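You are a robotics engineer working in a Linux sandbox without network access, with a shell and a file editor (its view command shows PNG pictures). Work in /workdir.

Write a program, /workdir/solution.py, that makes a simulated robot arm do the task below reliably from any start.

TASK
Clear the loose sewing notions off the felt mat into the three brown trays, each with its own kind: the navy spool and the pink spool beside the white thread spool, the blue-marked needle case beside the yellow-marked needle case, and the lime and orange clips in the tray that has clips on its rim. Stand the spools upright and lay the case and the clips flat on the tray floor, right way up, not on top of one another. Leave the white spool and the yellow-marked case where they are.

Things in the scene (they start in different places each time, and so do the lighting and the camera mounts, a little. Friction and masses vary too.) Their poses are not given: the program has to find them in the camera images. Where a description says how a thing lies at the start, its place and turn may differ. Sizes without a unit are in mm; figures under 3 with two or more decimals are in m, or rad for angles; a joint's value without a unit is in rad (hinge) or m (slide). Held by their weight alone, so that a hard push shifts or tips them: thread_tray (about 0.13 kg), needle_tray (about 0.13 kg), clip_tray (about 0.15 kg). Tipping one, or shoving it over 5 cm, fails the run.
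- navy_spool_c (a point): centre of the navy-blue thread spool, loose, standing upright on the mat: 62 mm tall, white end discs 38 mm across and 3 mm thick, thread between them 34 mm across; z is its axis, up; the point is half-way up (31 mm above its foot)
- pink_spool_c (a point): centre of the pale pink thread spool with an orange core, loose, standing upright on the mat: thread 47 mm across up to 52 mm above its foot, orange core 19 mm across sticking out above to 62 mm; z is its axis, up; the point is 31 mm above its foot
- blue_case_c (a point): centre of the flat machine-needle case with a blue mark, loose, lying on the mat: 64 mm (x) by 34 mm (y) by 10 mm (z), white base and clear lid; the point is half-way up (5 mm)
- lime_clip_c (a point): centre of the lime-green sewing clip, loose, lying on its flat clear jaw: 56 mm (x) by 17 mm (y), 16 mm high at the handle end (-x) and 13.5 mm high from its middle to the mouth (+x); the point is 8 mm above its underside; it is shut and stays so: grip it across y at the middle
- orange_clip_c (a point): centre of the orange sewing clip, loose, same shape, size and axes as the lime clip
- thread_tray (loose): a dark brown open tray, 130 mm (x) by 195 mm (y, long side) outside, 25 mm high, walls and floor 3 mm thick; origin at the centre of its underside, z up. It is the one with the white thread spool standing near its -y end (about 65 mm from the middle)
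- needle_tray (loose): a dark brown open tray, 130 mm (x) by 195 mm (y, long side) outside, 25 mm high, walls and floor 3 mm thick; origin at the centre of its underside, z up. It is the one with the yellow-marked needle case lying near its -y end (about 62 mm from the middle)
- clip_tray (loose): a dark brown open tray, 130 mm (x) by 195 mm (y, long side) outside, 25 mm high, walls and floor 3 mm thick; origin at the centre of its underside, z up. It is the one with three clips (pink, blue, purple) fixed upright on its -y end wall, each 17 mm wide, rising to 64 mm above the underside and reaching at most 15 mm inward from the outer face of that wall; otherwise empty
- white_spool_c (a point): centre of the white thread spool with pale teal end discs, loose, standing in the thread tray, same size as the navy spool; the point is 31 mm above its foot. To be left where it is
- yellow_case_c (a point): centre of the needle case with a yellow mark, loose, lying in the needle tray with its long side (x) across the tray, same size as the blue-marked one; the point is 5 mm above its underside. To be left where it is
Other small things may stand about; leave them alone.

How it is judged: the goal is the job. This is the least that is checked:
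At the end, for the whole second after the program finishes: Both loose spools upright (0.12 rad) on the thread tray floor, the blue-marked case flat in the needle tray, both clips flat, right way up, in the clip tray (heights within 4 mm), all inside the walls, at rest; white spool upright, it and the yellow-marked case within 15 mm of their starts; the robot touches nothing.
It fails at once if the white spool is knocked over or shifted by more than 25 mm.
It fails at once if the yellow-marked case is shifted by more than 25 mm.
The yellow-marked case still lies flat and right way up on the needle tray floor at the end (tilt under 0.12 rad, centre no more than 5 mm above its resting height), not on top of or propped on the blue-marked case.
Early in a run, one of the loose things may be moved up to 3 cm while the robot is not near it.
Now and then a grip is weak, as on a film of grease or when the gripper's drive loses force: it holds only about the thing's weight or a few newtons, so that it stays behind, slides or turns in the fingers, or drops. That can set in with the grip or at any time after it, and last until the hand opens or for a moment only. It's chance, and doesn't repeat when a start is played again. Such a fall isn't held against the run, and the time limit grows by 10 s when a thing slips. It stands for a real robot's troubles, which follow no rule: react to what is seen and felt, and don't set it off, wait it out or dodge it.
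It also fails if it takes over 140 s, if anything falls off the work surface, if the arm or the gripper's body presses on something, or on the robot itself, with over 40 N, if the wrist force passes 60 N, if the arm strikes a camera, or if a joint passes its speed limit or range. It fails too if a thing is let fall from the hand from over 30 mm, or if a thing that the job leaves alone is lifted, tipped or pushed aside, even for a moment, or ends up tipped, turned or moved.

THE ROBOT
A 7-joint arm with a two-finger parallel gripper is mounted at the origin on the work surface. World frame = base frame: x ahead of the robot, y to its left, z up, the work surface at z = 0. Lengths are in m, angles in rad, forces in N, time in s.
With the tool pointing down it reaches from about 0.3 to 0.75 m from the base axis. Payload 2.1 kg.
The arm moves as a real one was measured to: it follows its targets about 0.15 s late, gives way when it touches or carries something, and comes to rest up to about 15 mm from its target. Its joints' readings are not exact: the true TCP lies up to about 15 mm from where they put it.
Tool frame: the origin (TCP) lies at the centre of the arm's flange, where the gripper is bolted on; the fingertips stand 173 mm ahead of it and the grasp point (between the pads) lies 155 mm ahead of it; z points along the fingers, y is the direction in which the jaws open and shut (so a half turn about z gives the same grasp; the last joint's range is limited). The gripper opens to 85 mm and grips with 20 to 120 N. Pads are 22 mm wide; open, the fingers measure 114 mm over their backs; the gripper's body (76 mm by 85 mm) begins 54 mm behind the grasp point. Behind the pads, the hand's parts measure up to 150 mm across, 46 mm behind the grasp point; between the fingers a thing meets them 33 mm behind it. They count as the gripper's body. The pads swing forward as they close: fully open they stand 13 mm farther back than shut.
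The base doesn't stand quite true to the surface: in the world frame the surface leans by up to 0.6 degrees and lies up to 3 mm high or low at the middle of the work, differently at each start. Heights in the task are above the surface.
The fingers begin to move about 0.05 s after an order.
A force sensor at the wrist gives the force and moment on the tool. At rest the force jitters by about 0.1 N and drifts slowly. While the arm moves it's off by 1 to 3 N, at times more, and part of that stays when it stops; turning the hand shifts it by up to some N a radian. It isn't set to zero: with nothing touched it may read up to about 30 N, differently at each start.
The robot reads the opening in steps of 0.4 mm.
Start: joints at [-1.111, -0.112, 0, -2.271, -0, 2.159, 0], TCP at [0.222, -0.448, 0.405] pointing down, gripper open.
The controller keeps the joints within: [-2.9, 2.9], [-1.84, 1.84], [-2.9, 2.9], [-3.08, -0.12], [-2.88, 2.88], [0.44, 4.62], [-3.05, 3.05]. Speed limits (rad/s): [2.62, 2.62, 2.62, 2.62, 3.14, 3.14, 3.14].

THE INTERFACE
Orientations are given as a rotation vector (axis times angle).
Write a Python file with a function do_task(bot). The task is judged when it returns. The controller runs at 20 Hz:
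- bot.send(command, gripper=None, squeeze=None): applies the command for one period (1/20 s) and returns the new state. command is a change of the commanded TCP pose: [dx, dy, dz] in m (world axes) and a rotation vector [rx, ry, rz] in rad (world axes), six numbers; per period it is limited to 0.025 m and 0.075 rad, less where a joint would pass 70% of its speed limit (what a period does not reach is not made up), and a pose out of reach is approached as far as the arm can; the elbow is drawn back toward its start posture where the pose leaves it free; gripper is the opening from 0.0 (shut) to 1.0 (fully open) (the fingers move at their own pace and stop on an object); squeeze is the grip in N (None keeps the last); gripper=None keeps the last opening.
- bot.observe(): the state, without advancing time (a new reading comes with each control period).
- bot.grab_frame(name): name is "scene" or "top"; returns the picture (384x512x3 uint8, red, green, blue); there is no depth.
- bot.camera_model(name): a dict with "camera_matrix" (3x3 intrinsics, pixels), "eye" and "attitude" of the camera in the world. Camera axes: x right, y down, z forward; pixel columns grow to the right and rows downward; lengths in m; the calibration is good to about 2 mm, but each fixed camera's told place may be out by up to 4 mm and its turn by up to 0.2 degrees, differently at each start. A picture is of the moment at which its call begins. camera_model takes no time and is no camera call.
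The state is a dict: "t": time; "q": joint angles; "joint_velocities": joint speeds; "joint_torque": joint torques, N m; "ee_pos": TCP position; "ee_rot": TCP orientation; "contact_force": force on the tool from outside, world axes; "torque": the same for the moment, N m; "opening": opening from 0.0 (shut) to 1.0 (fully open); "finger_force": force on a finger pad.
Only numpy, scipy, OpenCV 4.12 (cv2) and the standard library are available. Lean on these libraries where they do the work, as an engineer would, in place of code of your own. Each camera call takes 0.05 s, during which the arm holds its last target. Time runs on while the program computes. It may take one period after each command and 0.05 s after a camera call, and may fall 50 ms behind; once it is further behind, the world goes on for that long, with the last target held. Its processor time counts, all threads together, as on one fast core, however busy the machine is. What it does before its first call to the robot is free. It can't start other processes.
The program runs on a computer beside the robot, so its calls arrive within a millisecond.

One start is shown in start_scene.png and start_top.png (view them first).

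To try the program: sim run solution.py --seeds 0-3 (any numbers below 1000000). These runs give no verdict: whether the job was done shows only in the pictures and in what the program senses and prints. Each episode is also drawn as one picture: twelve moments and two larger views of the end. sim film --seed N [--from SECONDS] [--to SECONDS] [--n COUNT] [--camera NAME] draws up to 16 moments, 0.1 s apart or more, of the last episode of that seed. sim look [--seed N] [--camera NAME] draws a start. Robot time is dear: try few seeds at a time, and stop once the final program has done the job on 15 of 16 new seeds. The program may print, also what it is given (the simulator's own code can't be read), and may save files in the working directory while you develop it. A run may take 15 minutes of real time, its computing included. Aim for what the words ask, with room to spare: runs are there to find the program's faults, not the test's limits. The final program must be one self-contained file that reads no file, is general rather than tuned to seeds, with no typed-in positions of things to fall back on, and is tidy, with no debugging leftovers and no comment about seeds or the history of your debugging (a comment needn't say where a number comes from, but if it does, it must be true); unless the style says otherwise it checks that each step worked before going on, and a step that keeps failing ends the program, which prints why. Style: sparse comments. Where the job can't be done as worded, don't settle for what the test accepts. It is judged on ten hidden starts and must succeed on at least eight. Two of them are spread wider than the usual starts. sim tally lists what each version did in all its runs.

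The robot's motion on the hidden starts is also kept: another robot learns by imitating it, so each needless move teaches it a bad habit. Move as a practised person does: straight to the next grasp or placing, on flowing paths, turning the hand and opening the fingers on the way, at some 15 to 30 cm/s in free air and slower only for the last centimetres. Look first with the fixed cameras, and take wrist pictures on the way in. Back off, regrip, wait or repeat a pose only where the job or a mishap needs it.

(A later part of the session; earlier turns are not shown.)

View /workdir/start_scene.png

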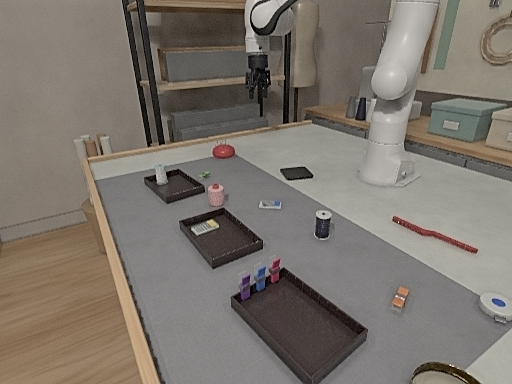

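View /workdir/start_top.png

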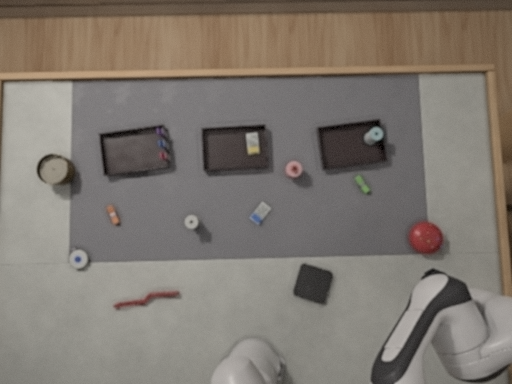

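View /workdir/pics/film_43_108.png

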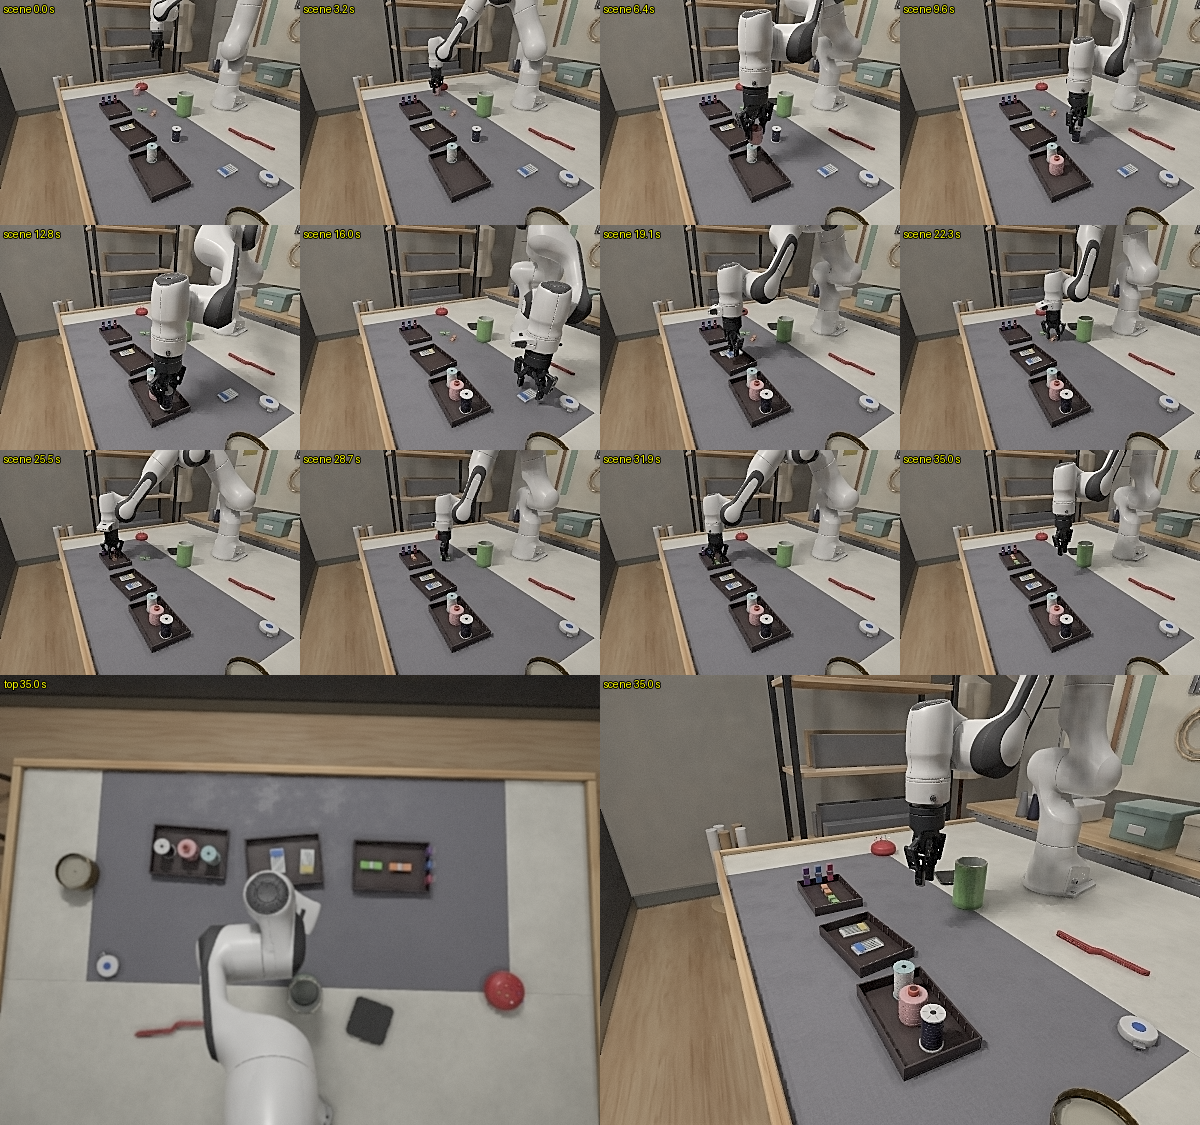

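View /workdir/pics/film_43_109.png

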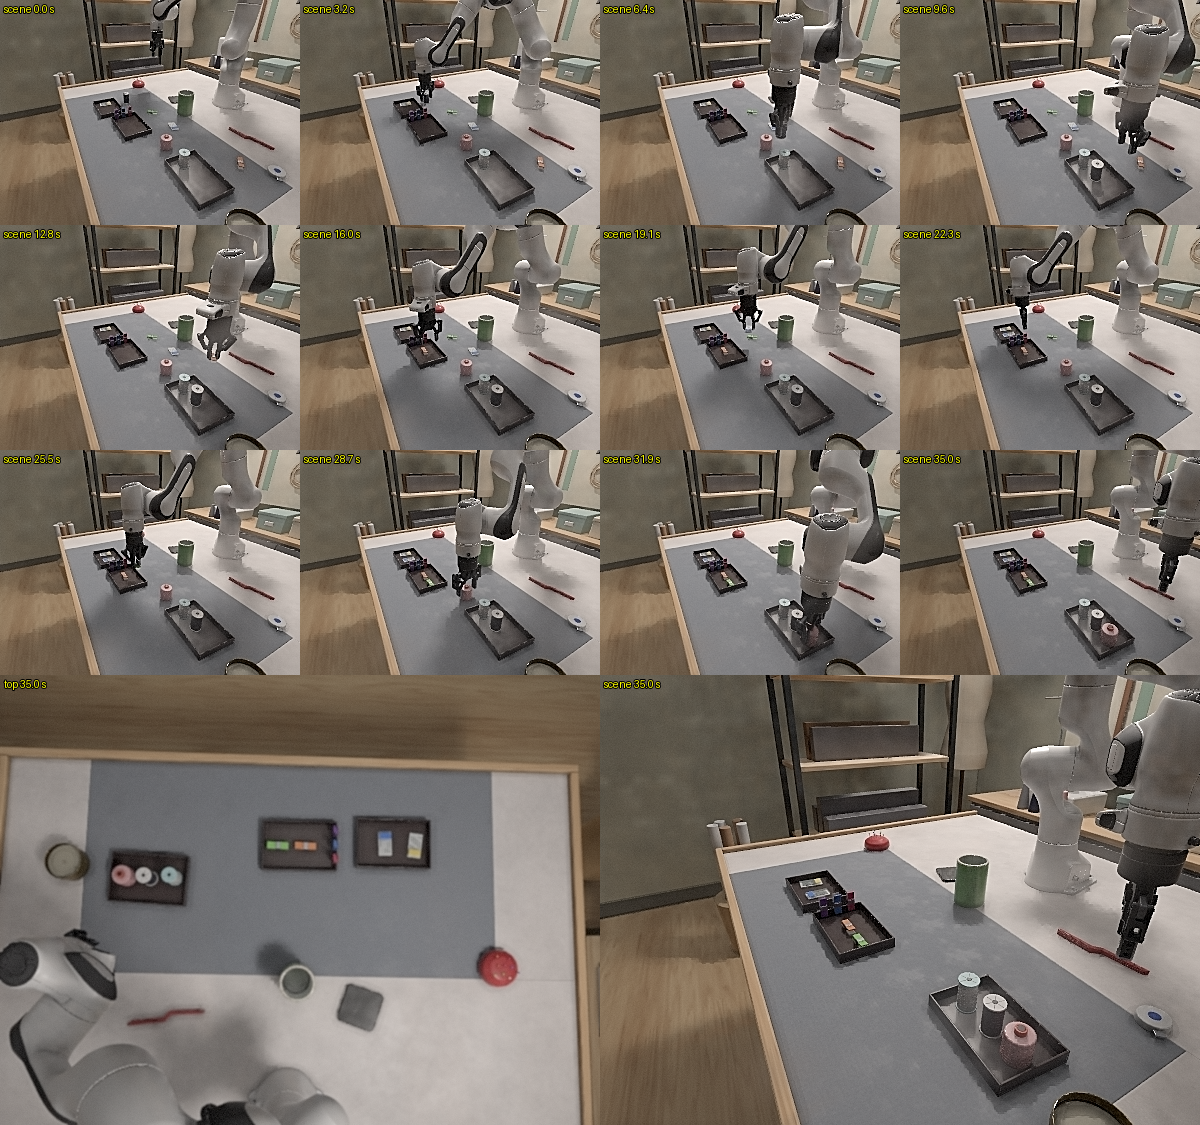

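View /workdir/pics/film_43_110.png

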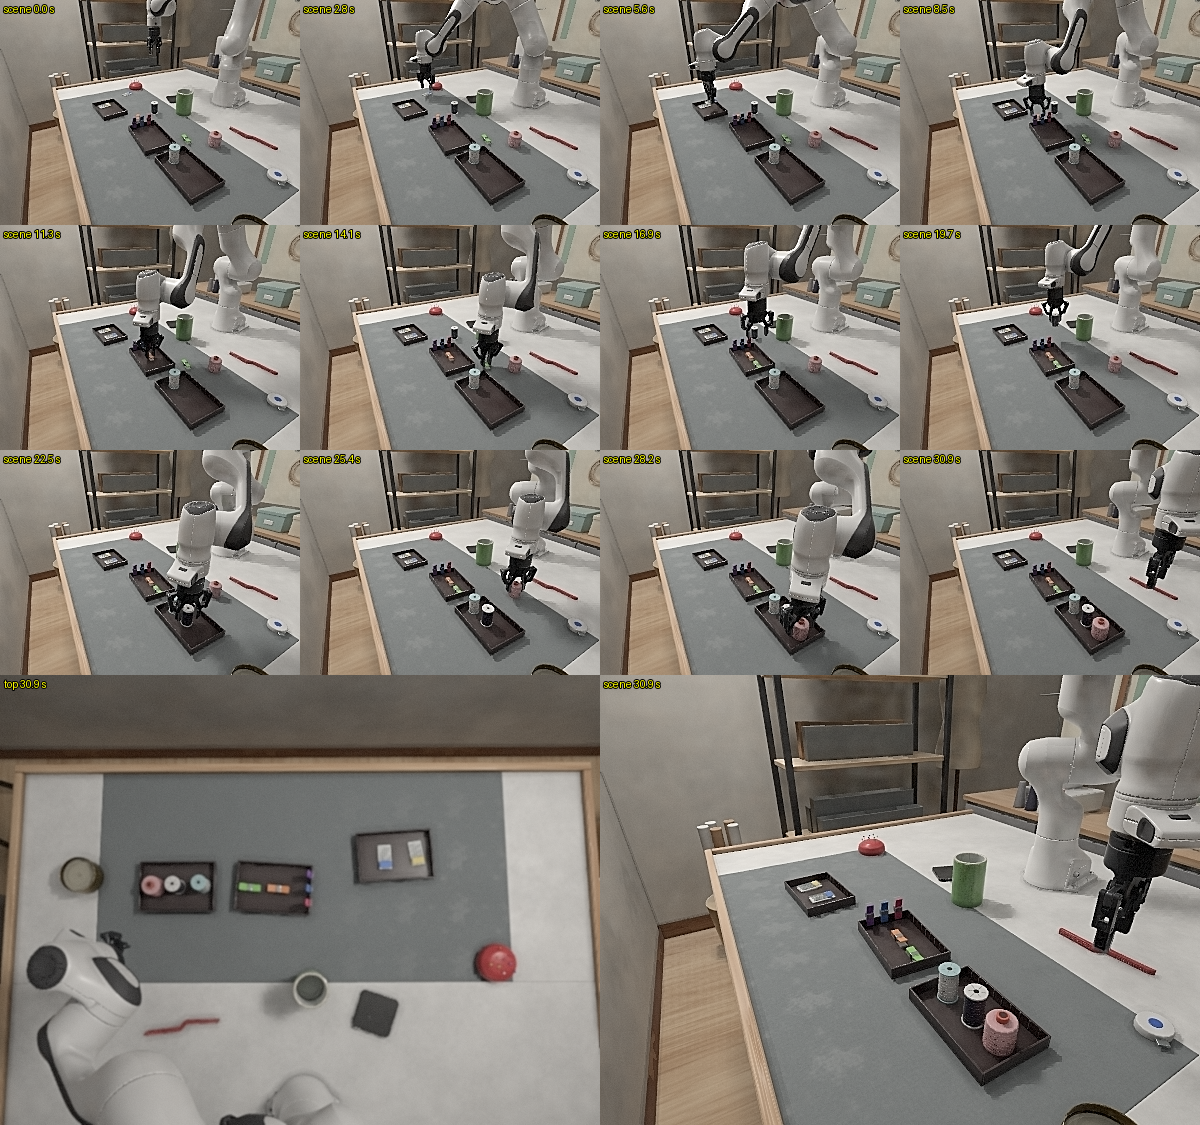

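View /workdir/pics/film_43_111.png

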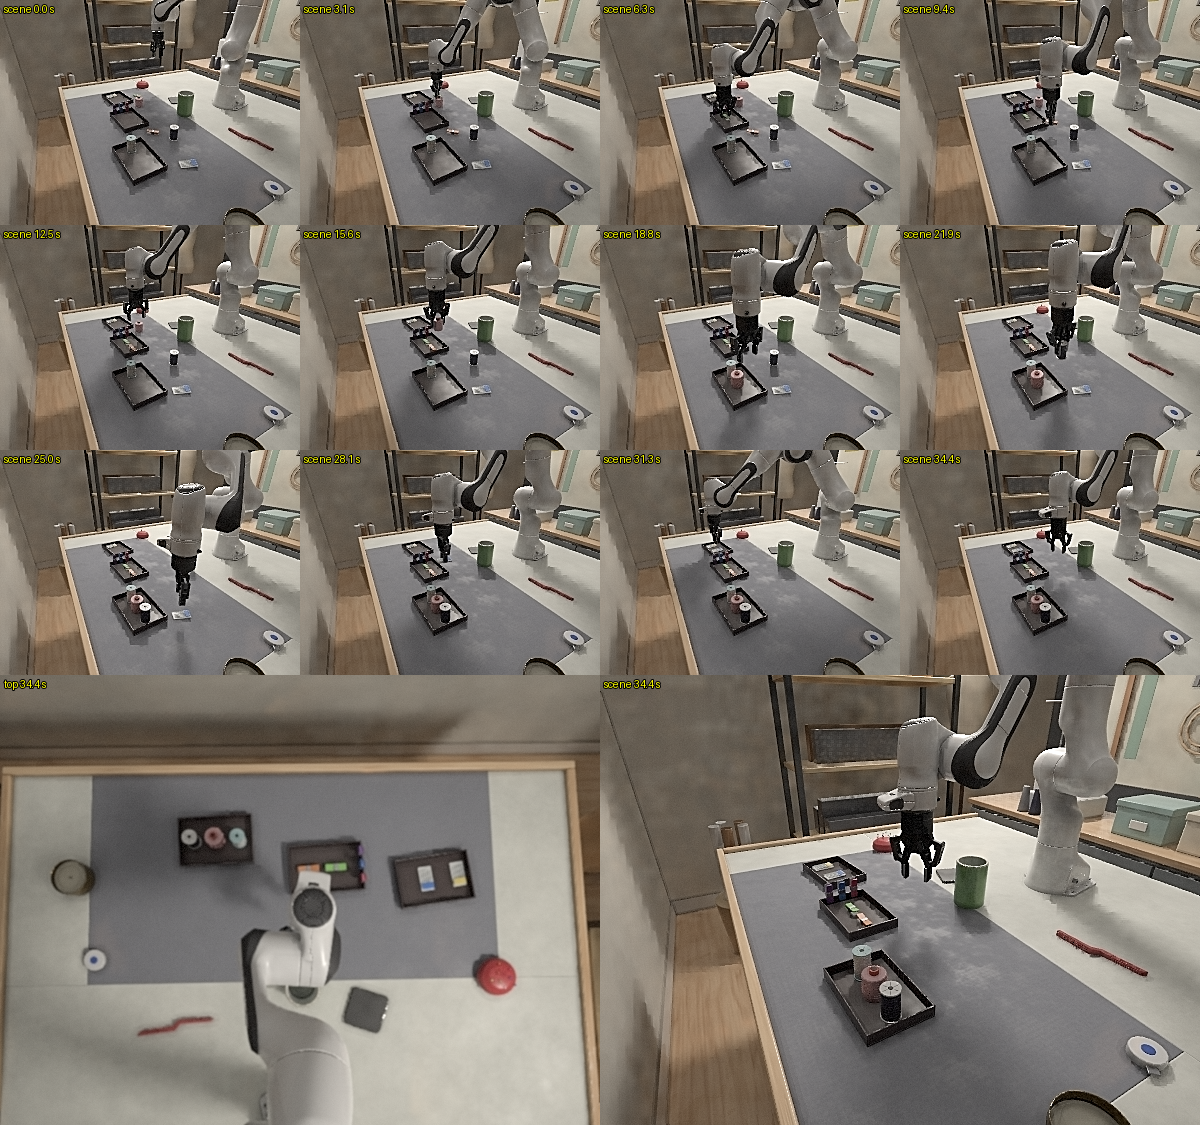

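```bash
cd /workdir && cat h_drop.py; cat mk.py
```

```text

def hook(r):
    rng=np.random.default_rng(int(r.b.observe()['contact_force'][0]*1e4)%2**31);send=r.send;st={'t0':None,'done':set(),'open':0}
    def s2(c,gripper=None,squeeze=None):
        j=r.job;t=r.b.observe()['t']
        if j.held and j.held.name not in st['done'] and len(st['done'])<NDROP:
            if st['t0'] is None: st['t0']=t+rng.uniform(.9,1.5)
            if t>st['t0']: st['done'].add(j.held.name);st['t0']=None;st['open']=3;print('   DROP',j.held.name,round(t,1));r.ev.append((t,'drop',j.held.name));st['g']=r.b.observe()['opening']+.1
        if st['open']: st['open']-=1;gripper=st['g']
        return send(c,gripper=gripper,squeeze=squeeze)
    r.send=s2
NDROP=5
import sys
s=open('solution.py').read()+open('rec.py').read()+(open(sys.argv[1]).read() if len(sys.argv)>1 else '')
open('dev.py','w').write(s)
```

```bash
cd /workdir && cat > h_stay.py <<'E'
def hook(r):
    send=r.send;st={'done':set(),'z':None}
    def s2(c,gripper=None,squeeze=None):
        j=r.job
        if j.held and j.held.name not in st['done']:
            if st['z'] is None:
                st['z']=j.world.floor(j.held.xy)+j.held.height()+set_back(j.arm.gap)*-1-0.002
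                st['g']=r.b.observe()['opening']+(.07 if j.held.kind=='spool' else .04)
            if j.arm.pose()[2]>st['z']: st['done'].add(j.held.name);st['z']=None;print('   STAY',j.held.name)
            else: gripper=st['g']
        return send(c,gripper=gripper,squeeze=squeeze)
    r.send=s2
E
python3 mk.py h_stay.py && sim run dev.py --seeds 30 | grep -v "travel contact\|travel None"
```

```text
seed 30: ran (57.38 s, 0.72 s of it while the program computed)
  peaks (forces smoothed over 0.04 s; joint_speed as a share of its limit): {'wrist_N': 17.83, 'joint_speed': 0.45}
  printed:
       1.3 saw blue case score 0.91 roll 0 moved [-19.6  20.3] turned -0.01
    3.1 pick orange clip True roll 0 gap 16.0 err [ 1.9 -1. ] z 1.7
       STAY orange clip
       travel lost [-306.8 -371.9   82.4   -1.8    5.4  847.7]
    the orange clip slipped out of the fingers
    3.9 place orange clip False
       5.7 saw orange clip score 0.85 roll 0 moved [-12.9 -16.7] turned 0.08
    8.6 pick orange clip True roll 0 gap 16.0 err [ 1.7 -1.2] z 1.8
    12.6 place orange clip True
    15.4 pick lime clip True roll 0 gap 16.0 err [2.3 0.6] z 2.3
       STAY lime clip
       travel lost [-139.2 -139.2   51.5  -10.8    3.6 1052.7]
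    the lime clip slipped out of the fingers
    16.2 place lime clip False
       18.2 saw orange clip score 0.91 roll 0 moved [4.5 2. ] turned -0.06
       18.2 saw lime clip score 0.89 roll 0 moved [-20.9 -21.9] turned -0.02
    21.1 pick lime clip True roll 0 gap 16.0 err [ 1.7 -0.7] z 1.7
    23.9 place lime clip True
    27.2 pick blue case True roll 0 gap 32.8 err [2.5 2.6] z 2.0
       STAY blue case
       travel lost [-64.3 260.7  48.9  -4.2   1.7 301.2]
    the blue case slipped out of the fingers
    27.9 place blue case False
       29.8 saw lime clip score 0.92 roll 0 moved [3.9 4.4] turned -0.08
       29.8 saw blue case score 0.91 roll 0 moved [-6.8 27.3] turned -0.01
    32.5 pick blue case True roll 0 gap 32.8 err [1.5 2.3] z 1.4
    35.2 place blue case True
    37.7 pick pink spool True roll 0 gap 46.0 err [0.7 0.1] z 17.0
       STAY pink spool
       travel lost [-130.2 -443.4  102.8    1.5   -3.8  994.1]
    the pink spool slipped out of the fingers
    38.6 place pink spool False
    41.5 pick pink spool True roll 0 gap 46.0 err [-0.2 -0.2] z 16.5
       43.3 saw blue case score 0.94 roll 0 moved [0.6 0.1] turned -0.01
    45.5 place pink spool True
    48.4 pick navy spool True roll 0 gap 33.5 err [0.9 0.2] z 17.9
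       48.9 saw pink spool score 0.88 roll 0 moved [0.8 3.4] turned 0.00
       STAY navy spool
       travel lost [-142.6 -121.6   92.7   -4.1    0.8 -209.1]
    the navy spool slipped out of the fingers
    49.4 place navy spool False
    51.8 pick navy spool True roll 0 gap 33.5 err [-0.4  0.1] z 17.9
    54.4 place navy spool True
       55.7 saw navy spool score 0.92 roll 0 moved [-2.   3.1] turned 0.00
    all five notions are in their trays
seed 30 drawn, picture: /workdir/pics/film_44_30.png
1 run
```

View /workdir/pics/film_44_30.png

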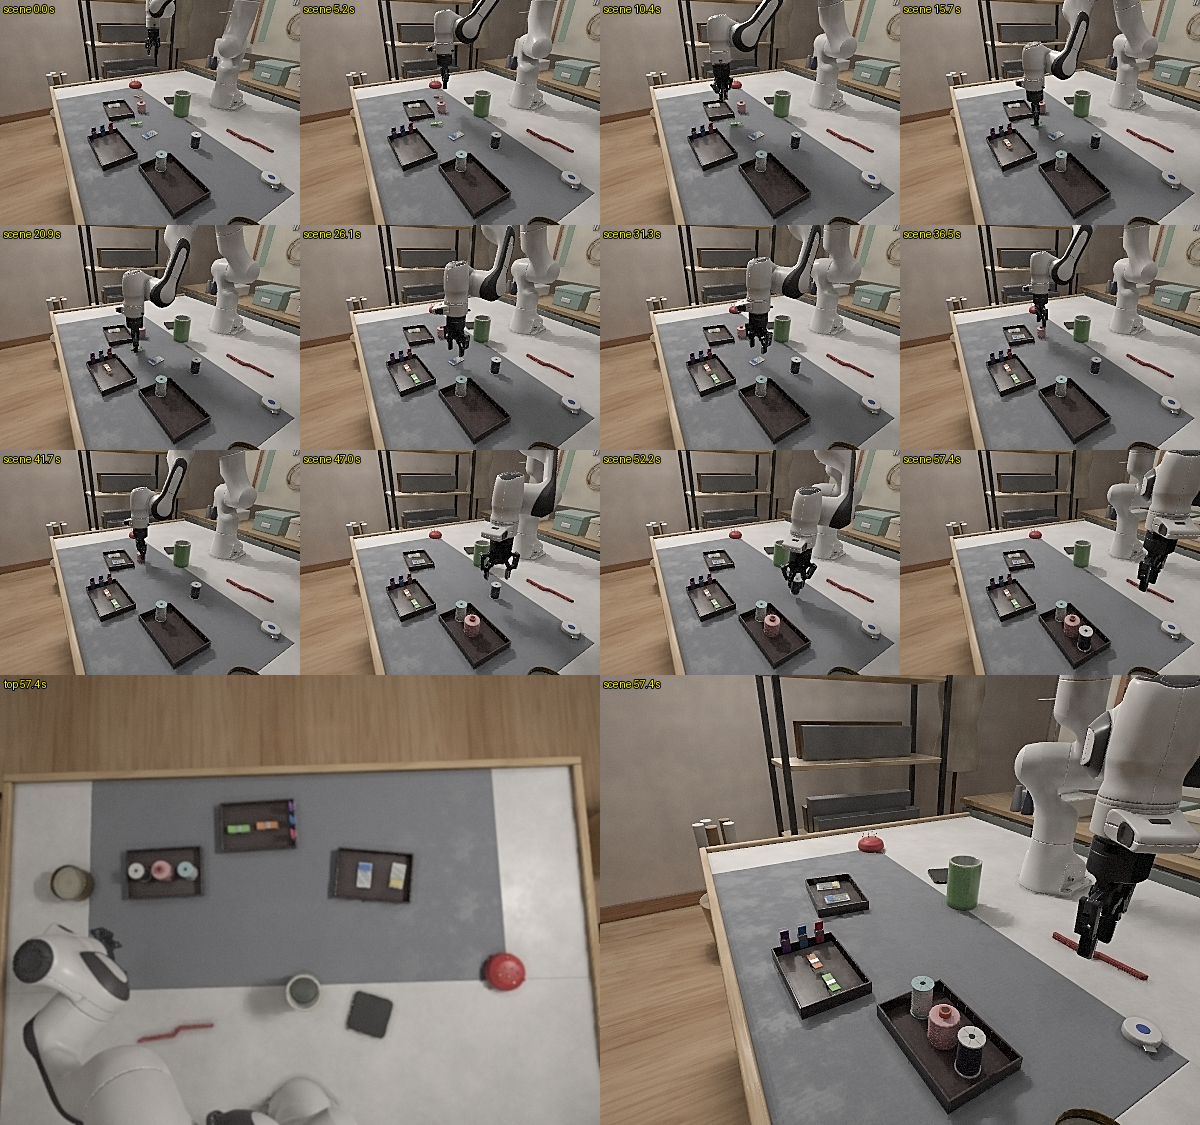

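```bash
cd /workdir && sim run solution.py --seeds 112-115; sim tally
```

```text
seed 112: ran (36.23 s, 0.53 s of it while the program computed)
  peaks (forces smoothed over 0.04 s; joint_speed as a share of its limit): {'wrist_N': 16.52, 'joint_speed': 0.45}
  printed:
    all five notions are in their trays
seed 113: ran (36.09 s, 0.49 s of it while the program computed)
  peaks (forces smoothed over 0.04 s; joint_speed as a share of its limit): {'wrist_N': 15.52, 'joint_speed': 0.34}
  printed:
    all five notions are in their trays
seed 114: ran (31.99 s, 0.54 s of it while the program computed)
  peaks (forces smoothed over 0.04 s; joint_speed as a share of its limit): {'wrist_N': 11.07, 'joint_speed': 0.43}
  printed:
    all five notions are in their trays
seed 115: ran (33.89 s, 0.49 s of it while the program computed)
  peaks (forces smoothed over 0.04 s; joint_speed as a share of its limit): {'wrist_N': 15.64, 'joint_speed': 0.49}
  printed:
    all five notions are in their trays
seed 112 drawn, picture: /workdir/pics/film_48_112.png
seed 113 drawn, picture: /workdir/pics/film_48_113.png
seed 114 drawn, picture: /workdir/pics/film_48_114.png
seed 115 drawn, picture: /workdir/pics/film_48_115.png
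4 run
version 1, cap.py: 14 runs, on seeds 0-13; peak wrist force 0 N, highest fall 0 mm, largest shift of a thing to be left alone 0 mm
version 2, ex1.py: 1 runs, on seeds 4; peak wrist force 1 N, highest fall 0 mm, largest shift of a thing to be left alone 0 mm
version 3, dev.py: 1 runs, on seeds 0; peak wrist force 22 N, highest fall 0 mm, largest shift of a thing to be left alone 5 mm
version 4, dev.py: 1 runs, on seeds 1; peak wrist force 28 N, highest fall 0 mm, largest shift of a thing to be left alone 0 mm
version 5, dev.py: 4 runs, on seeds 2-5; peak wrist force 24 N, highest fall 12 mm, largest shift of a thing to be left alone 3 mm
version 6, dev.py: 2 runs, on seeds 6-7; peak wrist force 15 N, highest fall 50 mm, largest shift of a thing to be left alone 3 mm
version 7, dev.py: 2 runs, on seeds 8-9; peak wrist force 20 N, highest fall 46 mm, largest shift of a thing to be left alone 12 mm
version 8, dev.py: 4 runs, on seeds 20-23; peak wrist force 20 N, highest fall 0 mm, largest shift of a thing to be left alone 2 mm
version 9, dev.py: 2 runs, on seeds 24-25; peak wrist force 20 N, highest fall 0 mm, largest shift of a thing to be left alone 4 mm
version 10, solution.py as it stands: 16 runs, on seeds 100-115; peak wrist force 22 N, highest fall 0 mm, largest shift of a thing to be left alone 2 mm
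version 11, dev.py: 1 runs, on seeds 30; peak wrist force 18 N, highest fall 0 mm, largest shift of a thing to be left alone 0 mm
```

View /workdir/pics/film_48_112.png

View /workdir/pics/film_48_113.png

View /workdir/pics/film_48_114.png

View /workdir/pics/film_48_115.png

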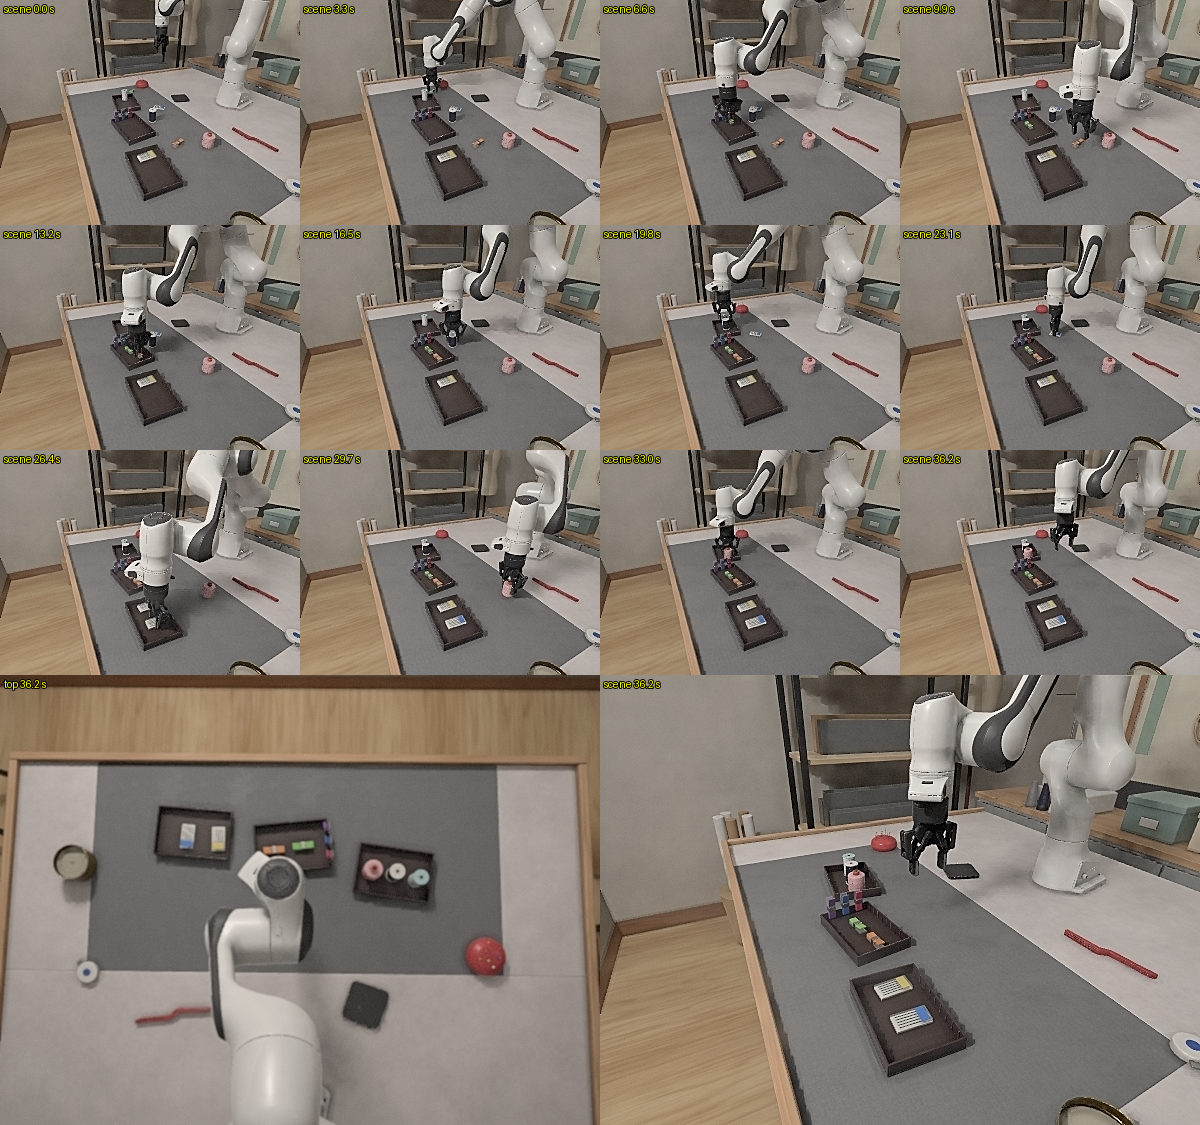

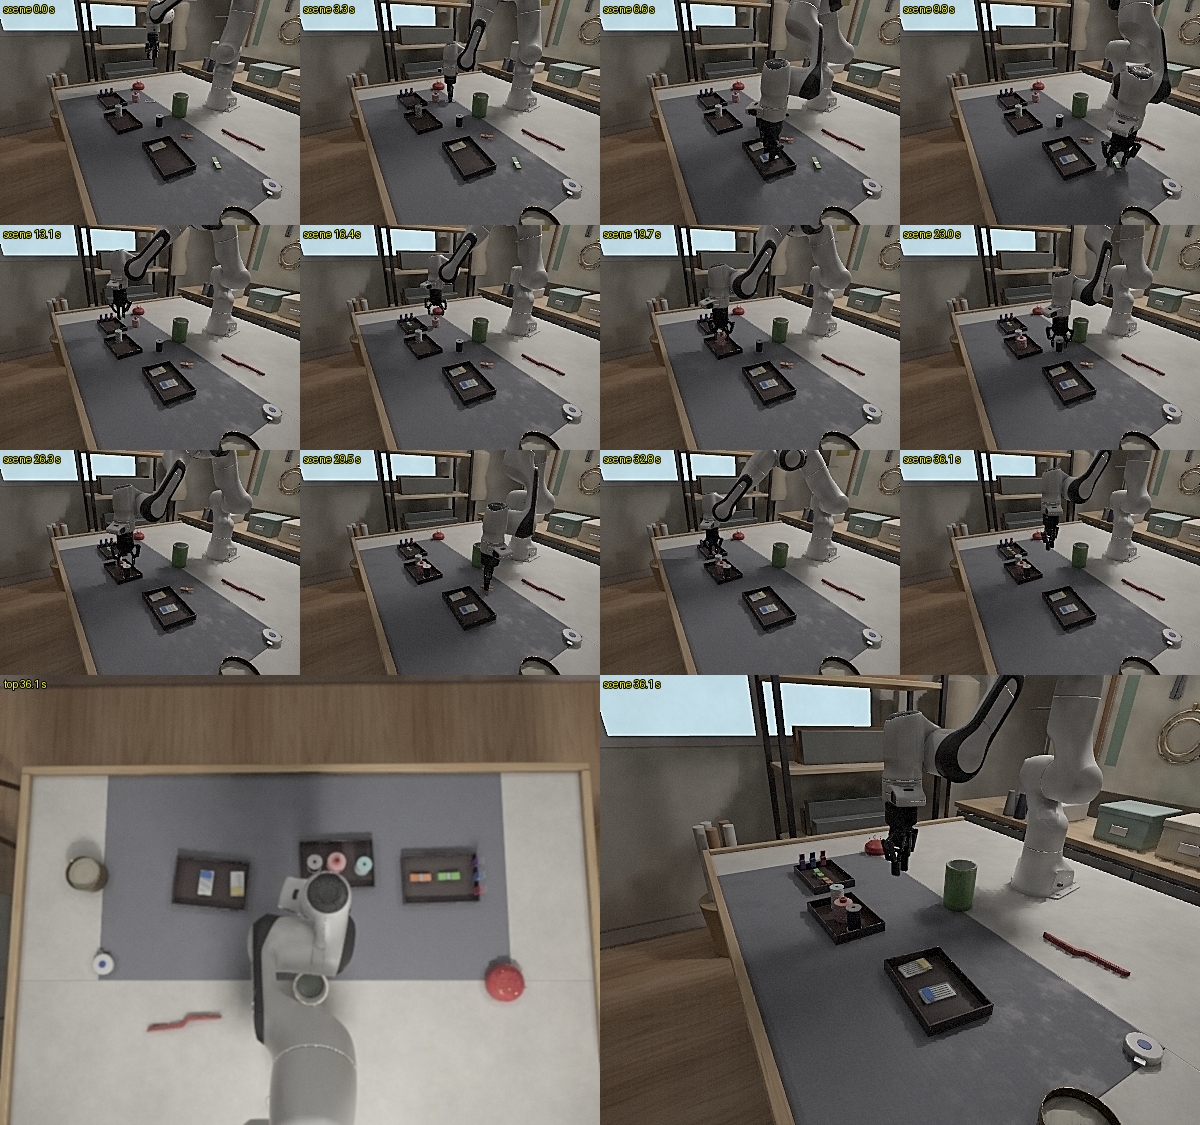

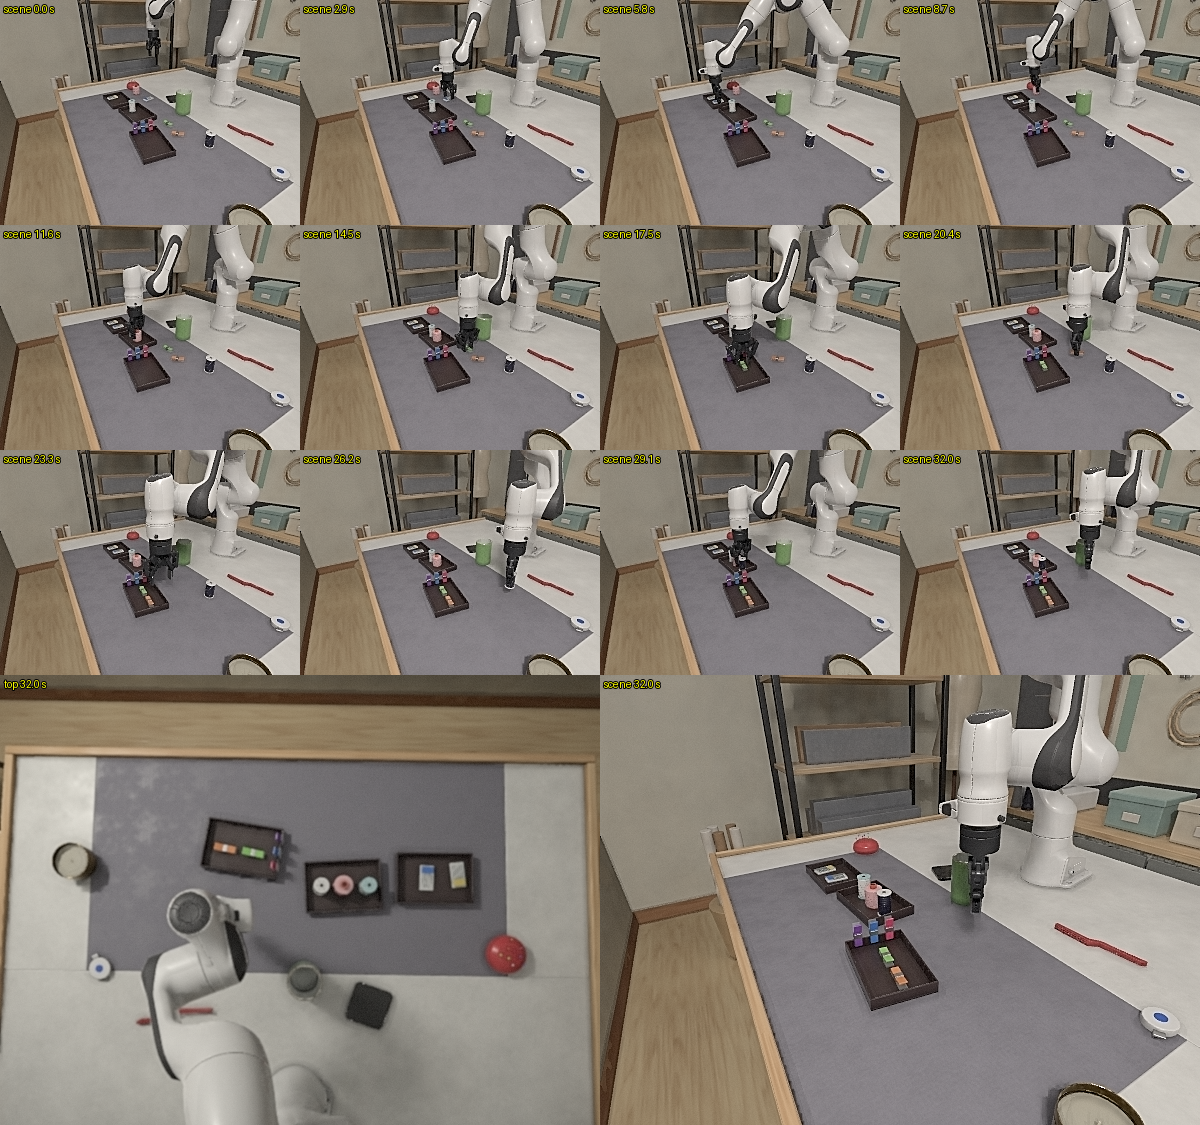

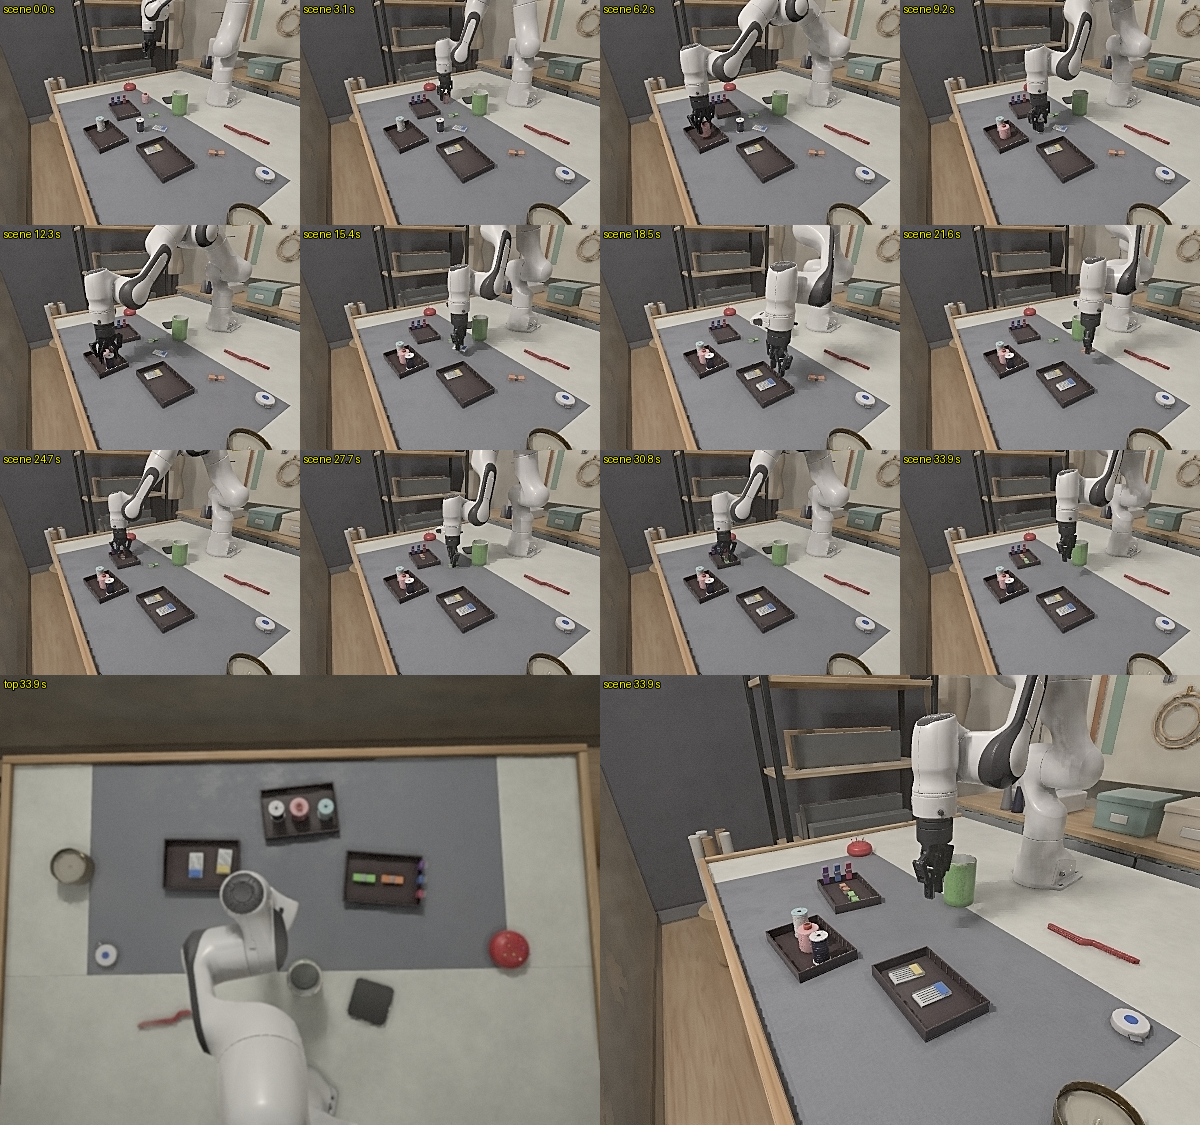

